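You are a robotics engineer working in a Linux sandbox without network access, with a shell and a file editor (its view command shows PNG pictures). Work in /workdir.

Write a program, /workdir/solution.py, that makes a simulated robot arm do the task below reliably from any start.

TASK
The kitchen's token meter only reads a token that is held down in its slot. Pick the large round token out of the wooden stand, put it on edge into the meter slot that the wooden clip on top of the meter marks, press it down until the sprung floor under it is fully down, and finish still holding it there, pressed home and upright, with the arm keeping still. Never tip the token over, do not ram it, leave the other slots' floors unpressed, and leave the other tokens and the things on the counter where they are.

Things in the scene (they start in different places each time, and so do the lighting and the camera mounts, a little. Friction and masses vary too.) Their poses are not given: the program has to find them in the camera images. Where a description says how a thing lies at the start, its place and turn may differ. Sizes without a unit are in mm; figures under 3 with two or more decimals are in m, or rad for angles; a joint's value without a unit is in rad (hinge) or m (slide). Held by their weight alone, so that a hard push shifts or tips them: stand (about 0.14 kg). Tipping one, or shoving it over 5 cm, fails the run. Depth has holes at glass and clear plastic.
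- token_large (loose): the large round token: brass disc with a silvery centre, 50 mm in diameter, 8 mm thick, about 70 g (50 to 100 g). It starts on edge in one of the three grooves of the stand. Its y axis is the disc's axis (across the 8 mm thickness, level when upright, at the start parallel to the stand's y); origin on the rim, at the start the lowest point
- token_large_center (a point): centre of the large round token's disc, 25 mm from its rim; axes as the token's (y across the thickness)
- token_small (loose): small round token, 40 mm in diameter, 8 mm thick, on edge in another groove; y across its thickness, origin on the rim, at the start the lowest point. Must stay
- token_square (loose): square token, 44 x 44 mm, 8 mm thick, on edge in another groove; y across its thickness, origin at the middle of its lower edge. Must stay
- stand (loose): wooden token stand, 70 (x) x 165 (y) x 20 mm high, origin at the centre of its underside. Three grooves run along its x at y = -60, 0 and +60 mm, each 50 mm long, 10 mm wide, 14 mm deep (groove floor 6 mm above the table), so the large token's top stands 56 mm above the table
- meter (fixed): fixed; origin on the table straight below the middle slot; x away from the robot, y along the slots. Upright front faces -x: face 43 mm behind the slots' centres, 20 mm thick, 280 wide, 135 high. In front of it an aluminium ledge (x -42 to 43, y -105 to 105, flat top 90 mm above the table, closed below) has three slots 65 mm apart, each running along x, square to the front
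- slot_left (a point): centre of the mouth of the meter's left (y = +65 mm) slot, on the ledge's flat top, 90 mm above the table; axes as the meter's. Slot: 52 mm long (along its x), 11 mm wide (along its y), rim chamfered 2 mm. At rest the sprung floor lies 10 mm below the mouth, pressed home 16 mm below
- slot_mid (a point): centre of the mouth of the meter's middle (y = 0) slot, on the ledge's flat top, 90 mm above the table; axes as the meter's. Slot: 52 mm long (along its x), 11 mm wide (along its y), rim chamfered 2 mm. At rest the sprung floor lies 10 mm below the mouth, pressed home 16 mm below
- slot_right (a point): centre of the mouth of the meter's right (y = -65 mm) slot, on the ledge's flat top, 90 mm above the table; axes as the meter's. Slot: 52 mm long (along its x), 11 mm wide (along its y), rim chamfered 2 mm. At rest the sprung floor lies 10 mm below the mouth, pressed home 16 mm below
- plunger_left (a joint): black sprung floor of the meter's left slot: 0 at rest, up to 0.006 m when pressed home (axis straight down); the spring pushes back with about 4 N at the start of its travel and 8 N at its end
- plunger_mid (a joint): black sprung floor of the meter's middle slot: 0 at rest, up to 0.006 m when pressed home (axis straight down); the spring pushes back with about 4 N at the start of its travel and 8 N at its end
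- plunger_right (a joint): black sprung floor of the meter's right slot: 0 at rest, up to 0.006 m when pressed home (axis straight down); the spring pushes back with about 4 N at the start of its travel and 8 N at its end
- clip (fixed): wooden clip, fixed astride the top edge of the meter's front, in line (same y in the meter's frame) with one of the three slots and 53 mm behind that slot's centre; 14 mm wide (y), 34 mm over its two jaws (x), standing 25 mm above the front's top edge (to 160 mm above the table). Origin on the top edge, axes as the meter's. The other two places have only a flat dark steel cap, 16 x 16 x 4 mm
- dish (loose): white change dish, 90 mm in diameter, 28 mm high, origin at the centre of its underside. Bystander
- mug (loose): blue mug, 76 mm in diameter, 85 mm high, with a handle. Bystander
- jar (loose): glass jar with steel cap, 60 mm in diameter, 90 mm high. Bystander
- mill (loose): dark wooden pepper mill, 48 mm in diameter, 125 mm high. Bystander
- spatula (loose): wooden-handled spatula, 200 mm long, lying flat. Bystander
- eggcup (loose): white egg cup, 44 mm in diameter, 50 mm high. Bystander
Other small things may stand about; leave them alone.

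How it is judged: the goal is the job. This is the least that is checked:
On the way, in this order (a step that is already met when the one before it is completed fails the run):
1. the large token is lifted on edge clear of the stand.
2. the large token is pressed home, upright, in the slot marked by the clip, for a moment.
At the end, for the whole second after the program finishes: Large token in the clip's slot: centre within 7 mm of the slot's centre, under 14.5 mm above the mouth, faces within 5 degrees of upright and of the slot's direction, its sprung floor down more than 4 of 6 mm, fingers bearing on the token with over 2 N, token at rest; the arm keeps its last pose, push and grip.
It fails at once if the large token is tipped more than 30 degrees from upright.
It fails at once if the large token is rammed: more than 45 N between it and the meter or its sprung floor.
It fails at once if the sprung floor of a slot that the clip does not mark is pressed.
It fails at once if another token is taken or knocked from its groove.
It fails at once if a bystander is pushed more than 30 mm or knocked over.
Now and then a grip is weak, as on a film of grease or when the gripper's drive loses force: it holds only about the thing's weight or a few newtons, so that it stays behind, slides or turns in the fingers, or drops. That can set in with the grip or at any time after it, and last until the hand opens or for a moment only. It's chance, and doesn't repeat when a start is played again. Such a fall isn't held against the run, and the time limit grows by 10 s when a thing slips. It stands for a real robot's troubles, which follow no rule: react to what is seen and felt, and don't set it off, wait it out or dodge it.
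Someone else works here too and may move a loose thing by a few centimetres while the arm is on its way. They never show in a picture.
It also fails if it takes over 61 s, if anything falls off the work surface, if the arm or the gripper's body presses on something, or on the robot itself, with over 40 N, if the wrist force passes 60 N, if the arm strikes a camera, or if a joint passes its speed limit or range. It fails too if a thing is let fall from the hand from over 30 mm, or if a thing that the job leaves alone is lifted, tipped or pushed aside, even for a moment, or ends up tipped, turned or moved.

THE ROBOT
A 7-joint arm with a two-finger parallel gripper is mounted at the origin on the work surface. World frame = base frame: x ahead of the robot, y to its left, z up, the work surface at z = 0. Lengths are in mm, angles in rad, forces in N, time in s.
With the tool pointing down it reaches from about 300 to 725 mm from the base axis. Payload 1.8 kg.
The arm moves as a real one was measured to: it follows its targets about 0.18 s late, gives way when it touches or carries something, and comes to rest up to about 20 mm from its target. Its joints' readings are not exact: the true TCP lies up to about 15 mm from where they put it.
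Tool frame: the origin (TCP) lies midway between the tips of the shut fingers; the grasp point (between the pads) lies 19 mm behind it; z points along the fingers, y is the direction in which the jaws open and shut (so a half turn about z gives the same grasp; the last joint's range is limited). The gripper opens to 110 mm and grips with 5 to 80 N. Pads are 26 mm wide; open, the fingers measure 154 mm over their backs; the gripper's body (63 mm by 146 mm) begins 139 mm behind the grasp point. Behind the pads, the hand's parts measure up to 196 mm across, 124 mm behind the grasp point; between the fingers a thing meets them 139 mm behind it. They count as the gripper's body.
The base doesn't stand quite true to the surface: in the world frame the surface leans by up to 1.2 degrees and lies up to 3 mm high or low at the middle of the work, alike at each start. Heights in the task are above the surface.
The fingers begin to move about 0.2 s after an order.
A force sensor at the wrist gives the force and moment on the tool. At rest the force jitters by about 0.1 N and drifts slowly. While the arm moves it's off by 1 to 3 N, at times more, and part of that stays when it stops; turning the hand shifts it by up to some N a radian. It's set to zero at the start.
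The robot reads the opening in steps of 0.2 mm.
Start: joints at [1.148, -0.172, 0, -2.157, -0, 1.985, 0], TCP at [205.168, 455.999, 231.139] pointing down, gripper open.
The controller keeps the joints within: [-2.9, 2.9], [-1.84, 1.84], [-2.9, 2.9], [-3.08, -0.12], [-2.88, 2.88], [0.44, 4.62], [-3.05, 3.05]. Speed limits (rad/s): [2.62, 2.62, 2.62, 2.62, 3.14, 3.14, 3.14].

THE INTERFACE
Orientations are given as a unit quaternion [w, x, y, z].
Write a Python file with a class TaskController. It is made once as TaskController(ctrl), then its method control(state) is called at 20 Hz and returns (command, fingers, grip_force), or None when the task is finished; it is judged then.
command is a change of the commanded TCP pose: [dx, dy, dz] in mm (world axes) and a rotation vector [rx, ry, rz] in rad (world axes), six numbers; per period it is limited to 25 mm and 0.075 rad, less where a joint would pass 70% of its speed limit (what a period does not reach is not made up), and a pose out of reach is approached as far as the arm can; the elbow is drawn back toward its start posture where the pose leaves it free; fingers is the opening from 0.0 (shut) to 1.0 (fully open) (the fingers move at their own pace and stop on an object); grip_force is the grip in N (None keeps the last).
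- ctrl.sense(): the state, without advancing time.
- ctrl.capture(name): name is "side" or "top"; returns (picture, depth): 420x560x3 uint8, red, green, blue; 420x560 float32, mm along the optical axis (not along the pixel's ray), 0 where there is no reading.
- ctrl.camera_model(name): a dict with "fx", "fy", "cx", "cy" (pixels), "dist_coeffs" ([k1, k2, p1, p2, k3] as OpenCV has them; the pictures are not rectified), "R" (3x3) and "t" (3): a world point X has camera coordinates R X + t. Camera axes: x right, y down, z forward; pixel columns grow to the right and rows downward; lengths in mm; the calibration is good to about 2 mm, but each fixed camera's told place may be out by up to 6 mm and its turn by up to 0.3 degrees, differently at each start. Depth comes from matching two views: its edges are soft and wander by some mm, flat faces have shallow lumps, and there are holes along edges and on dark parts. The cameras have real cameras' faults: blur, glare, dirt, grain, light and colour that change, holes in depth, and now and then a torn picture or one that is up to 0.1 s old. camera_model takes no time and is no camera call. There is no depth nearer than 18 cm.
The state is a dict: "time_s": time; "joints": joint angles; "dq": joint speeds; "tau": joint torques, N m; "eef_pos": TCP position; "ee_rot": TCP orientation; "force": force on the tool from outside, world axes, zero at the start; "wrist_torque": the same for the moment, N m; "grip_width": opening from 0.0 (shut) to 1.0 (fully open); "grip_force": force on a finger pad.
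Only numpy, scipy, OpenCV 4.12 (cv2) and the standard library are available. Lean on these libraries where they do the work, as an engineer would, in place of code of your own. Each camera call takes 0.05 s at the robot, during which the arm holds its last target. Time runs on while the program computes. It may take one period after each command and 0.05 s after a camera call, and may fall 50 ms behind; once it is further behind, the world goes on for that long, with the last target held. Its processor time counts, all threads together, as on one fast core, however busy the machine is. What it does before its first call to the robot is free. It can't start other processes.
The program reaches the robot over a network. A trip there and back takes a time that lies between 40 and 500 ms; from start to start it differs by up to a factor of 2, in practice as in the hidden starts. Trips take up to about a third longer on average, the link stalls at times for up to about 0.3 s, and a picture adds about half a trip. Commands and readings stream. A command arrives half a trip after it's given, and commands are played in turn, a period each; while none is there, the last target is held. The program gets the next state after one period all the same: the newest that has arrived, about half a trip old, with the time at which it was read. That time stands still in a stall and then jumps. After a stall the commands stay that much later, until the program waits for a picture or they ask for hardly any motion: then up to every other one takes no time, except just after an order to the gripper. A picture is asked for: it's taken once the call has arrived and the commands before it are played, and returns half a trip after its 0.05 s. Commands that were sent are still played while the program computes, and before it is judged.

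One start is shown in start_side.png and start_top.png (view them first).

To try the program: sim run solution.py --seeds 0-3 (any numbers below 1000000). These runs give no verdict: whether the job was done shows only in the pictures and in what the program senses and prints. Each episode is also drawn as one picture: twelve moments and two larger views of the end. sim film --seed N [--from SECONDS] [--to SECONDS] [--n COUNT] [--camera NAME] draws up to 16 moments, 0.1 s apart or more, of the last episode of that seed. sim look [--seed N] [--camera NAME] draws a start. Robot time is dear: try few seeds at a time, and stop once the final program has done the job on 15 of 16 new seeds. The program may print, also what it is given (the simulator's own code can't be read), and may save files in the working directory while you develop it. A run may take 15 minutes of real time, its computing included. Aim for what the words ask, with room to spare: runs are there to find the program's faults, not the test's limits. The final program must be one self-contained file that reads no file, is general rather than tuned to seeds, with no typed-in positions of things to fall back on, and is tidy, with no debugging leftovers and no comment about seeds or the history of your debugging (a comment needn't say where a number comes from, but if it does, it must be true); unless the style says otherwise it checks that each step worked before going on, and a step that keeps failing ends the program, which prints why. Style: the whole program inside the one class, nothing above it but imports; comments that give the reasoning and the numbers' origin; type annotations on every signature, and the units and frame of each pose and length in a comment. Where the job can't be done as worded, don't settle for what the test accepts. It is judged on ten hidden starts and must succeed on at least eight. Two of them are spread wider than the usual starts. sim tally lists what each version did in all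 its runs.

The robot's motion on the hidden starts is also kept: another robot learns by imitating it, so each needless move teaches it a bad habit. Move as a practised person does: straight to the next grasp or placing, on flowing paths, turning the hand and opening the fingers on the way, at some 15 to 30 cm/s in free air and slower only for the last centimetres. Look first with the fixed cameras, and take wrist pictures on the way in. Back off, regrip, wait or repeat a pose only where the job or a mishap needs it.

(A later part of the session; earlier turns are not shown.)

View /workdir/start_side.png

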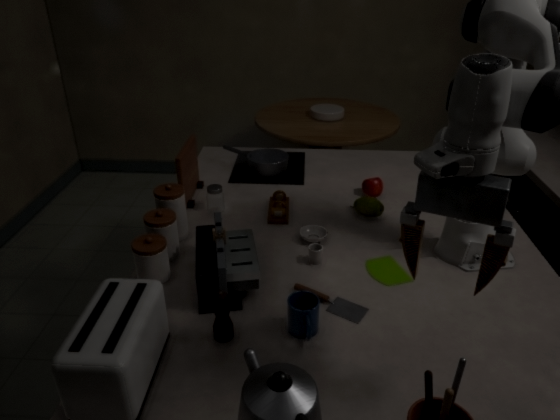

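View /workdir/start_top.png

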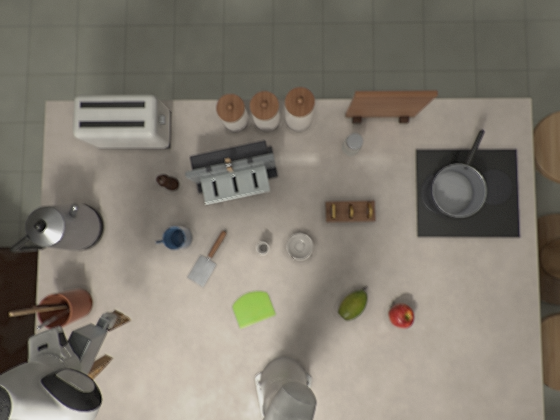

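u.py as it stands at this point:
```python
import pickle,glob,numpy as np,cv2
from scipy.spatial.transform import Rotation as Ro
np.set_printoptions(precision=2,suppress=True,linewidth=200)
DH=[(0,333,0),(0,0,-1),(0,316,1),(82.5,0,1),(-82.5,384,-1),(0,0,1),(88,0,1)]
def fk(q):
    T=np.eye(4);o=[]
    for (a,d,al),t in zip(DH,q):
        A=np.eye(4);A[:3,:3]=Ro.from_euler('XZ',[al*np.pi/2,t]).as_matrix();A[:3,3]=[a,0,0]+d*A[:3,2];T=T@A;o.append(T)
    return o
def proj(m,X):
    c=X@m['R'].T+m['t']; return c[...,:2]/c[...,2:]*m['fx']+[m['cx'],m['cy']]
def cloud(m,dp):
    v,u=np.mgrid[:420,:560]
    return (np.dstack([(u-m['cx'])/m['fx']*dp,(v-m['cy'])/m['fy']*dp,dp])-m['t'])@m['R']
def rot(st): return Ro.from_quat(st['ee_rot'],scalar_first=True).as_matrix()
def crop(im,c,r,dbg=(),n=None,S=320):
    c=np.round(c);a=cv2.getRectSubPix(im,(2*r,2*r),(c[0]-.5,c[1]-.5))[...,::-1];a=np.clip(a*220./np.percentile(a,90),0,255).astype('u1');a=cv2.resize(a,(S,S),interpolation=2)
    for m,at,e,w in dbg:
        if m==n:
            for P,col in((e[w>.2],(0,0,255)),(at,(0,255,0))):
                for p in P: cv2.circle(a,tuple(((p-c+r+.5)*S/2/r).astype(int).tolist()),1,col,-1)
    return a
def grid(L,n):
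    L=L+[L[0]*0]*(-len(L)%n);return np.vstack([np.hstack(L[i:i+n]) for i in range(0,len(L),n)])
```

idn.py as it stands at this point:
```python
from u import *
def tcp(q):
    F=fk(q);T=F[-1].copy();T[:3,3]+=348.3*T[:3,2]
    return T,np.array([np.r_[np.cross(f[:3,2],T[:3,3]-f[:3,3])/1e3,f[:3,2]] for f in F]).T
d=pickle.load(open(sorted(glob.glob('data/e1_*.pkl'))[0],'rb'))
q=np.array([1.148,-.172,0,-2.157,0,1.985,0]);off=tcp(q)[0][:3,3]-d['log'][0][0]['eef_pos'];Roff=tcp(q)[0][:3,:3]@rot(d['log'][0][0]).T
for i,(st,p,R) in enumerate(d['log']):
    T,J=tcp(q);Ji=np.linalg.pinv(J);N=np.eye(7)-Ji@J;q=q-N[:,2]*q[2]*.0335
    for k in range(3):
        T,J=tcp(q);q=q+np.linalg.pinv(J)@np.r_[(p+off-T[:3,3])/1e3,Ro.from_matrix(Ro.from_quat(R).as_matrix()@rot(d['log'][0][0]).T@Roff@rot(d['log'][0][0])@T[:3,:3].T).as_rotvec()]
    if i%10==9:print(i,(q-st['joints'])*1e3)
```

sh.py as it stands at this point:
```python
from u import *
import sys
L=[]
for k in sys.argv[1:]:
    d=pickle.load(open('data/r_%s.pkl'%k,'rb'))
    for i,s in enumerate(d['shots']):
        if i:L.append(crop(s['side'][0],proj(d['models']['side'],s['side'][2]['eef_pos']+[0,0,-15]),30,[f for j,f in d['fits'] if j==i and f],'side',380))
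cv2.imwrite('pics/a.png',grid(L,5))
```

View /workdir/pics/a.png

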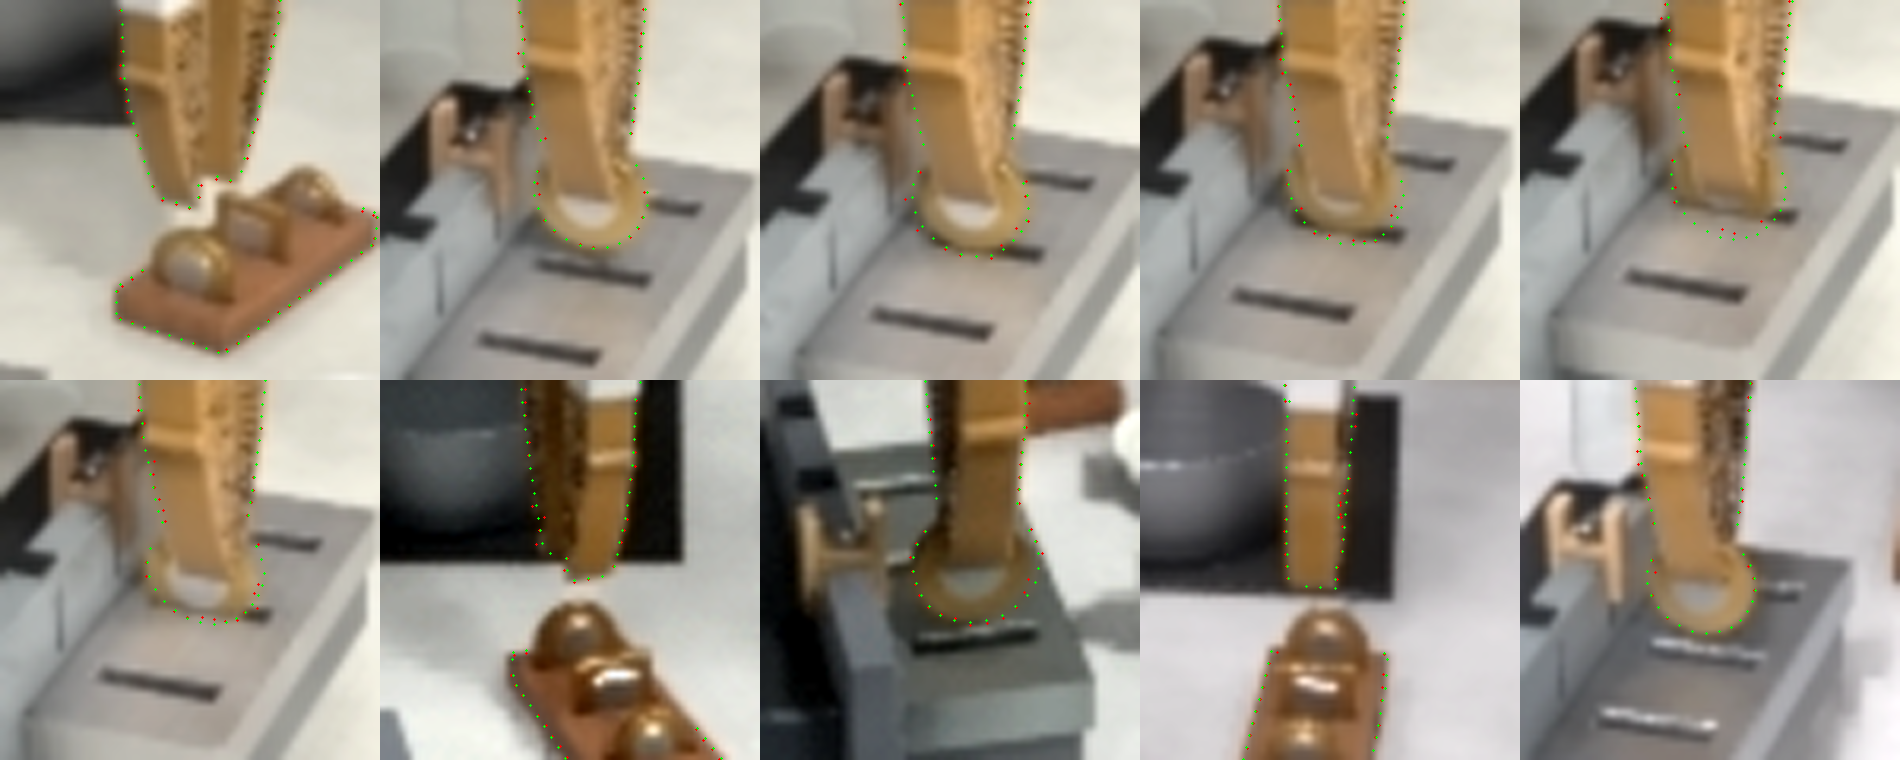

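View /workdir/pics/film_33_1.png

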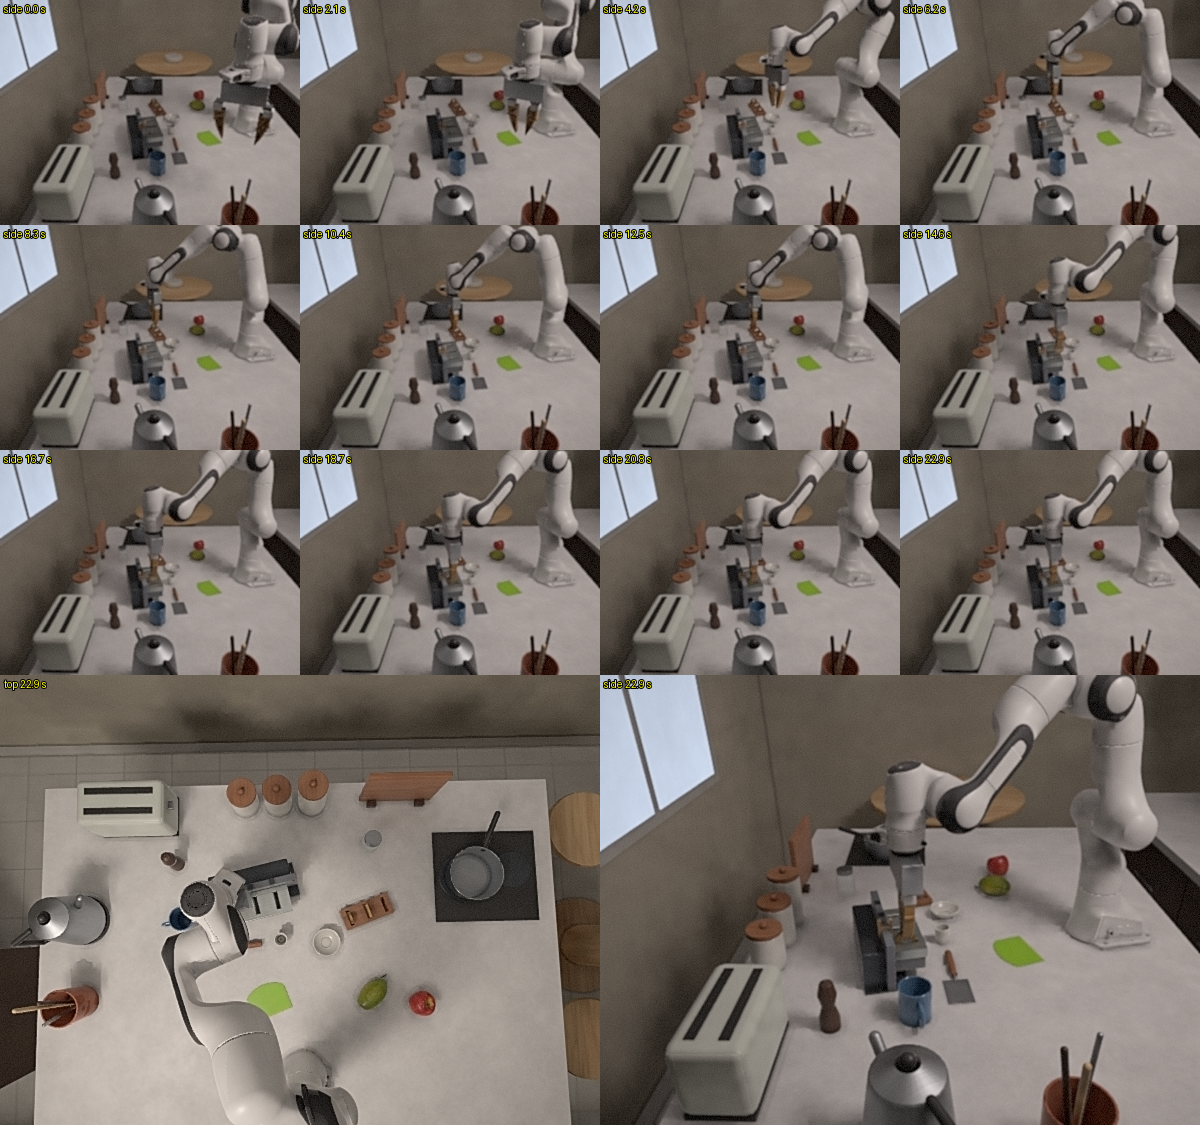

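```bash
cd /workdir; cat > idn.py <<'E'
from u import *
import sys
def tcp(q):
    F=fk(q);T=F[-1].copy();T[:3,3]+=348.3*T[:3,2]
    return T,np.array([np.r_[np.cross(f[:3,2],T[:3,3]-f[:3,3])/1e3,f[:3,2]] for f in F]).T
ims=[np.full((480,480,3),255,'u1') for j in range(8)]
for f,col in zip(sorted(glob.glob('data/r_*.pkl')),((255,0,0),(0,150,0),(0,0,255))):
    d=pickle.load(open(f,'rb'))
    T=tcp(np.array([1.148,-.172,0,-2.157,0,1.985,0]))[0];p=T[:3,3].copy();R=Ro.from_matrix(T[:3,:3]);C=[]
    for i,l in enumerate(d['log'][:-1]):
        p=p+l['cmd'][0][:3];R=Ro.from_rotvec(l['cmd'][0][3:])*R;C.append((p,R));st=l['st']
        if i<6 or abs(st['force']).max()>2:continue
        pp,RR=C[i-5];T,J=tcp(st['joints']);k=[0,1,3,4,5,6]
        e=np.linalg.solve(J[:,k],np.r_[(pp-T[:3,3])/1e3,(RR*Ro.from_matrix(T[:3,:3]).inv()).as_rotvec()])
        v=np.linalg.solve(J[:,k],J@st['dq']);v[1:]=st['dq'][k][1:]
        for j,a,b in zip(k,e,v):cv2.circle(ims[j],(int(240+b*2000),int(240-a*4000)),2,col,-1)
        if i%20==0:print(l['phase'],st['joints'][[0,2]],st['dq']*1e3)
for j,a in enumerate(ims):
    for y in range(0,480,40):cv2.line(a,(0,y),(480,y),(0,0,0) if y==240 else(200,200,200))
    cv2.line(a,(240,0),(240,480),(200,200,200));cv2.putText(a,'j%d'%(j+1),(5,25),0,.8,(0,0,0))
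cv2.imwrite('pics/a.png',grid([ims[j] for j in k],3))
E
python3 idn.py
```

View /workdir/pics/a.png

```text
 [ 1.12 -0.03] [-166.62 -210.16 -105.79 -308.09   -0.32   66.21  113.15]
 [ 0.85 -0.15] [-355.04 -162.04 -125.39 -230.04 -108.     82.28   68.7 ]
 [ 0.46 -0.28] [-377.66  126.62 -126.49   -0.83  -36.28  184.5    -1.21]
 [ 0.15 -0.39] [-266.55  437.91  -51.53  328.9   202.71   93.51    0.19]
grasp [-0.03 -0.34] [-126.2    -0.09  116.32   11.52   40.62    0.4    -0.02]
grasp [-0.15 -0.24] [-94.16 137.98  90.89  -0.11  29.98 129.05 -48.67]
grasp [-0.23 -0.17] [-56.46   0.04  60.3  -16.59  -0.57  22.8   -2.34]
grasp [-0.27 -0.13] [-34.73  -0.01  34.7   -1.28  -0.87   2.24  -0.48]
close [-0.3 -0.1] [-25.47  -7.63  25.06  -5.31  -9.51  -0.75   0.09]
carry [-0.33 -0.08] [-15.64 -62.    15.91  -0.18  -9.05   1.19  -0.2 ]
carry [-0.19  0.09] [ 272.31   -0.59  208.2   235.36  -16.7  -218.9   257.93]
carry [0.02 0.18] [ 28.06 140.7  -68.49 114.27  -8.46  -0.09  -0.15]
carry [0.07 0.11] [ 32.76  37.46 -57.12  31.84  -0.03  -0.37   0.18]
press [0.11 0.08] [ 36.67  29.38 -24.96  -0.96  -0.33  -0.49   7.9 ]
press [0.13 0.06] [ 17.57   0.07 -18.32  -0.86  10.3   24.59   0.14]
blocked [0.16 0.03] [ 0.87 -0.36  0.32  1.15  0.23 -0.17 -0.71]
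blocked [0.16 0.02] [  3.43   0.87  -5.55 -38.53   1.53   0.86 -12.41]
blocked [0.16 0.02] [  4.64   0.44  -4.24 -10.46   1.19  14.76  -3.26]
close [0.17 0.02] [ 2.58  0.01 -2.64 -0.42  1.63  4.57 -1.08]
mouth [0.17 0.01] [  2.    28.05  -0.31 -13.38  -0.51  33.8    0.01]
slid [0.18 0.01] [  0.39   0.35  -0.28  -0.39   1.44 -17.33  -0.33]
slid [0.18 0.01] [  0.85   0.67  -0.79  26.12  -0.17 -50.4   -0.54]
close [0.18 0.01] [ 1.1   0.43 -0.28 -0.29 -0.11 -0.55  0.75]
mouth [0.18 0.01] [ 0.12 -0.38  0.89 -0.32  0.02  0.66  0.3 ]
 [ 1.12 -0.03] [-150.82 -247.7  -129.24 -325.69  -40.45   62.61  -43.  ]
 [ 0.88 -0.19] [-324.83 -160.74 -163.42 -211.33 -128.46   72.49 -195.56]
 [ 0.53 -0.35] [-344.06  100.78 -163.13    0.33  -36.07  171.87 -276.66]
 [ 0.25 -0.49] [-261.48  445.82  -63.73  328.02  273.12   94.67 -335.85]
 [-0.04 -0.43] [-208.46  175.74  158.74  181.23    4.99    0.22   -0.17]
 [-0.19 -0.31] [-101.99   10.51  102.92   15.81  -70.19  -14.04   -0.68]
grasp [-0.28 -0.22] [-72.25 134.39  78.87   0.92  -9.51 148.82  45.48]
grasp [-0.34 -0.16] [-44.67  -0.14  50.37   0.14 -21.47  11.51  21.47]
grasp [-0.38 -0.12] [-30.93  -0.02  33.55  -4.05 -14.49   4.86  10.15]
close [-0.4  -0.09] [-21.57  -3.42  23.77  -4.22 -10.72   0.29   7.32]
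carry [-0.42 -0.07] [ -6.92 -85.23  18.49   0.15  -5.08 -11.46   8.83]
carry [-0.27  0.07] [ 267.01 -317.47  222.71 -169.12   -0.13 -167.2   544.25]
carry [0.04 0.29] [265.2  139.11  82.54 119.39 -52.53   0.77 416.97]
carry [0.13 0.23] [114.12  11.57 -60.59   0.04   0.21  30.28  -0.07]
press [0.2  0.16] [ 40.79   7.37 -49.07  -0.09   0.05  12.77   0.12]
press [0.25 0.11] [ 39.09  21.6  -38.07   0.67   1.27  29.43   0.72]
 [ 1.12 -0.03] [-155.3  -245.51 -118.48 -326.59   -0.22   50.46   -0.7 ]
 [ 0.88 -0.17] [-335.1  -210.05 -147.42 -242.99 -127.81   50.15  -97.44]
 [ 0.51 -0.32] [-377.43   24.22 -161.39  -18.35  -72.16  126.25 -190.7 ]
 [ 0.2  -0.46] [-243.73  427.49  -90.29  299.87  194.84  115.92 -230.11]
grasp [-0.3  -0.27] [ 0.28  0.03  1.42  0.76  0.23 -0.2  -0.06]
grasp [-0.35 -0.22] [-76.04 119.59  81.72 -21.52 -15.77 149.82  -0.22]
grasp [-0.41 -0.16] [-47.04   0.04  49.36 -10.08 -21.19  22.84  18.14]
close [-0.45 -0.12] [-33.49 -18.1   33.79 -12.24 -17.38   0.61  14.91]
carry [-0.48 -0.09] [-21.87  -1.03  23.28   0.18 -13.16   0.69   9.92]
carry [-0.45 -0.03] [ 274.36 -251.02  167.15  -60.73  -58.78 -199.64  546.45]
carry [-0.14  0.15] [335.4  157.52 115.49 221.53 -63.86 -74.54 562.37]
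carry [-0.03  0.13] [ 49.71  -0.34 -55.79  35.94   0.11   0.4    0.47]
press [0.02 0.08] [ 19.68   5.74 -19.54  -0.68  -0.19   0.12   0.66]
press [0.03 0.06] [ 16.19  -0.05 -16.16  -0.57  26.03  23.38   0.27]
mouth [0.05 0.05] [ 13.85  50.63 -15.45   0.36   3.84  49.99 -11.59]
```

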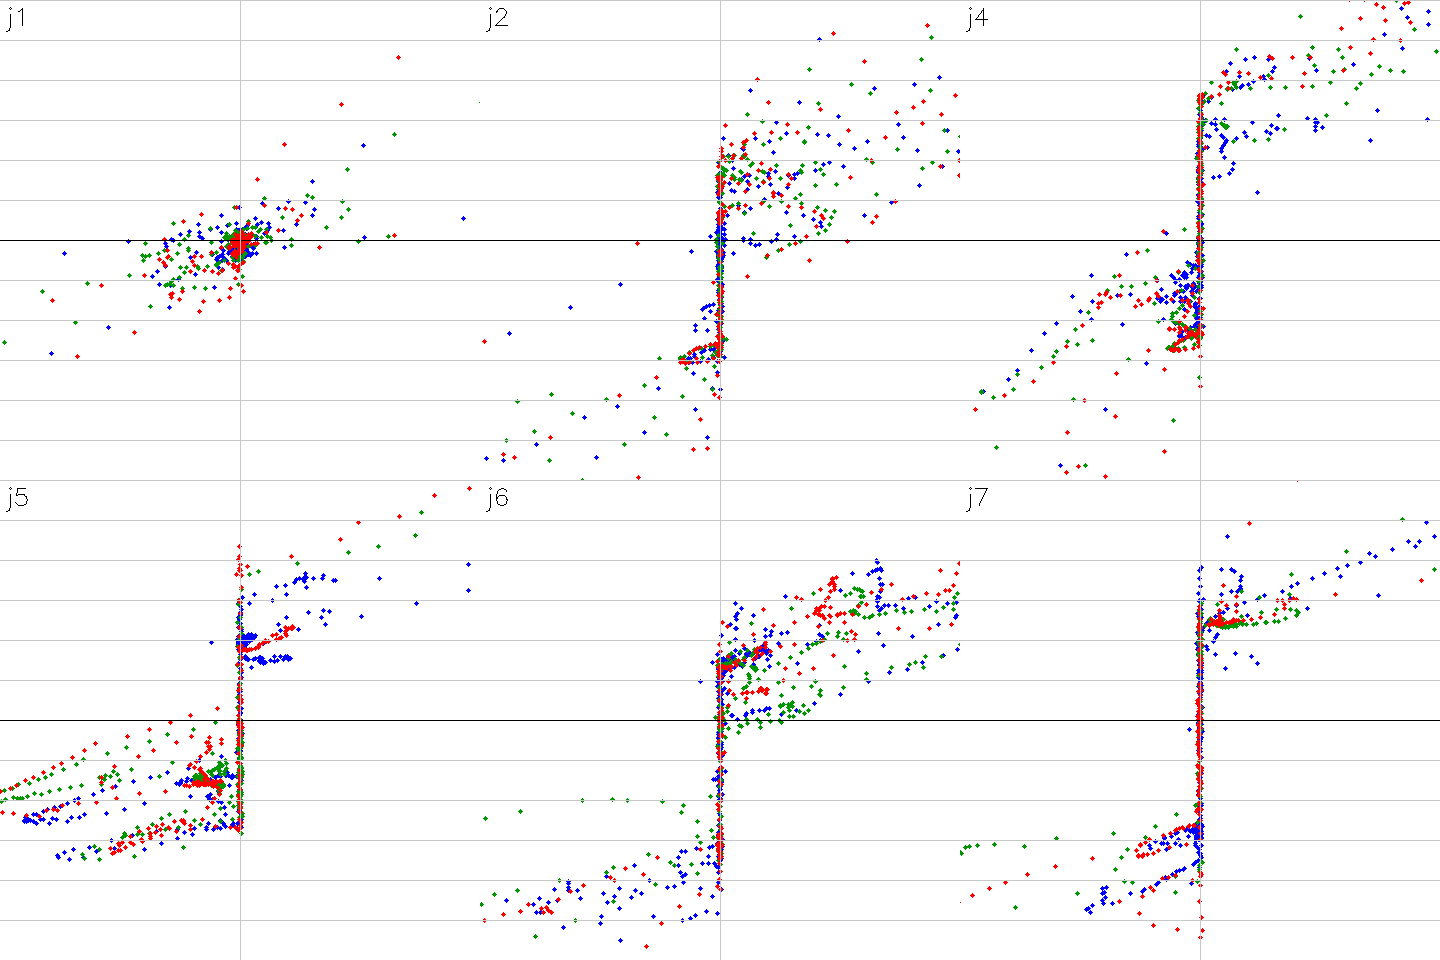

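```bash
cd /workdir; cat > plant.py <<'E'
from u import *
Q0=np.array([1.148,-.172,0,-2.157,0,1.985,0])
def frames(q):
    T=np.eye(4);o=[]
    for (a,d,tw),t in zip(DH,q):
        c,s,ct=np.cos(t),np.sin(t),1-abs(tw)
        T=T@np.array([[c,-s,0,a],[s*ct,c*ct,-tw,-tw*d],[s*tw,c*tw,ct,ct*d],[0,0,0,1]]);o.append(T)
    return np.array(o)
def tcp(q):
    F=frames(q);T=F[-1].copy();T[:3,3]+=348.3*T[:3,2]
    return T,np.c_[np.cross(F[:,:3,2],T[:3,3]-F[:,:3,3])/1e3,F[:,:3,2]].T
MS=[(2.9,(0,-70,0)),(2.2,(41,-5,-29)),(2.6,(-46,63,-8)),(2.3,(0,29,-97)),(1.8,(60,-41,-10)),(1.6,(0,0,130))]
def mass(q):
    F=frames(q);M=np.diag([.2,.2,.2,.2,.08,.08,.08])
    for i,(m,c) in enumerate(MS,1):
        J=np.cross(F[:,:3,2],F[i,:3,:3]@c+F[i,:3,3]-F[:,:3,3])/1e3;J[i+1:]=0;M=M+m*J@J.T
    return M
def ik(q,p,R,k=.0335):
    T,J=tcp(q);N=np.eye(7)-np.linalg.pinv(J)@J;q=q-N[:,2]*q[2]*k
    for _ in range(2):
        T,J=tcp(q);q=q+np.linalg.pinv(J)@np.r_[(p-T[:3,3])/1e3,(R*Ro.from_matrix(T[:3,:3]).inv()).as_rotvec()]
    return q
E
cat > idn.py <<'E'
from plant import *
from scipy.optimize import least_squares
S=[]
for f in sorted(glob.glob('data/r_*.pkl')):
    d=pickle.load(open(f,'rb'));L=d['log']
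    T=tcp(Q0)[0];p=T[:3,3].copy();R=Ro.from_matrix(T[:3,:3]);C=[]
    for i,l in enumerate(L[:-2]):
        p=p+l['cmd'][0][:3];R=Ro.from_rotvec(l['cmd'][0][3:])*R;C.append((p,R));st=l['st']
        if i<10 or abs(st['force']).max()>1.3 or np.linalg.norm(p-C[i-10][0])>25:continue
        dt=L[i+1]['st']['time_s']-L[i-1]['st']['time_s']
        if not .05<dt<.15:continue
        pp,RR=C[i-5];T,J=tcp(st['joints']);e=ik(st['joints'],pp,RR,0)-st['joints'];n=np.linalg.svd(J)[2][-1]
        S.append((e,st['dq'],J,n*np.sign(n[2]),mass(st['joints'])@(L[i+1]['st']['dq']-L[i-1]['st']['dq'])/dt))
e,v,J,n,a=map(np.array,zip(*S));mv=abs(v)>.004;JT=J[:,:3].transpose(0,2,1)@J[:,:3];JR=J[:,3:].transpose(0,2,1)@J[:,3:]
mm=lambda A,x:np.einsum('nij,nj->ni',A,x)
x0=np.r_[40,30,50,25,35,25,10,400,15, 4,6,5,5,3,2,1,37,2, [.5]*7,[0]*7];sd=np.r_[x0[:7]*.1,200,5,x0[9:18]*.5,[1]*7,[.3]*7]
def res(x):
    K=np.diag(x[:7])+x[7]*JT+x[8]*JR;D=np.diag(x[9:16])+x[16]*JT+x[17]*JR
    r=(mm(K,e)-mm(D,v)-a-x[18:25]*np.sign(v)-x[25:])*mv;g=n*x[:7]*mv
    return r-g*((g*r).sum(1)/((g*g).sum(1)+5))[:,None]
x=least_squares(lambda x:np.r_[res(x)[mv]/.1,(x-x0)/sd*3],x0,loss='soft_l1').x
print(x[:9],x[9:18],x[18:25],x[25:],[np.median(abs(res(x)[mv[:,j],j])).round(3) for j in range(7)],mv.sum(0));np.save('data/plant.npy',x)
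E
python3 idn.py
```

```text
[-15.09  30.01  12.04   8.56   3.88  16.35   7.31 101.55  -1.68] [-2.8   7.76  2.39  3.29  0.15  2.09  0.93  7.3   0.55] [-0.04  0.56 -0.02  0.37  0.15  0.36  0.2 ] [ 0.25 -0.56  0.18  0.38 -0.03 -0.05  0.02] [np.float64(0.021), np.float64(0.132), np.float64(0.013), np.float64(0.059), np.float64(0.013), np.float64(0.043), np.float64(0.011)] [496 251 498 281 275 292 217]
```

```bash
cd /workdir; sed -i 's/x0\[:7\]\*.1,/x0[:7]*.15,/; s/    return r-g\*\(.*\)$/    return (r-g*\1)\/np.einsum("nii->ni",K)*60/' idn.py; python3 idn.py;  sed -i 's/x0\[:7\]\*.15,/x0[:7]*.001,/' idn.py; python3 idn.py
```

```text
[129.13  33.17 144.99  21.54  30.7   24.95   8.69 144.53  10.91] [16.65  8.42 21.36  5.88  3.94  3.08  1.2  13.03  2.05] [2.3  0.66 2.13 0.63 0.85 0.72 0.42] [-0.46 -0.86  0.08  0.67  0.04 -0.09 -0.01] [np.float64(0.037), np.float64(0.085), np.float64(0.028), np.float64(0.053), np.float64(0.027), np.float64(0.062), np.float64(0.018)] [496 251 498 281 275 292 217]
[ 40.    30.    50.    25.    35.    25.    10.   149.17   7.89] [ 6.48  7.55 14.73  6.21  4.69  3.19  1.36 17.14  1.67] [0.68 0.59 0.26 0.75 0.91 0.69 0.41] [-0.28 -0.82 -0.01  0.71 -0.   -0.09 -0.  ] [np.float64(0.091), np.float64(0.095), np.float64(0.059), np.float64(0.059), np.float64(0.032), np.float64(0.06), np.float64(0.017)] [496 251 498 281 275 292 217]
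```

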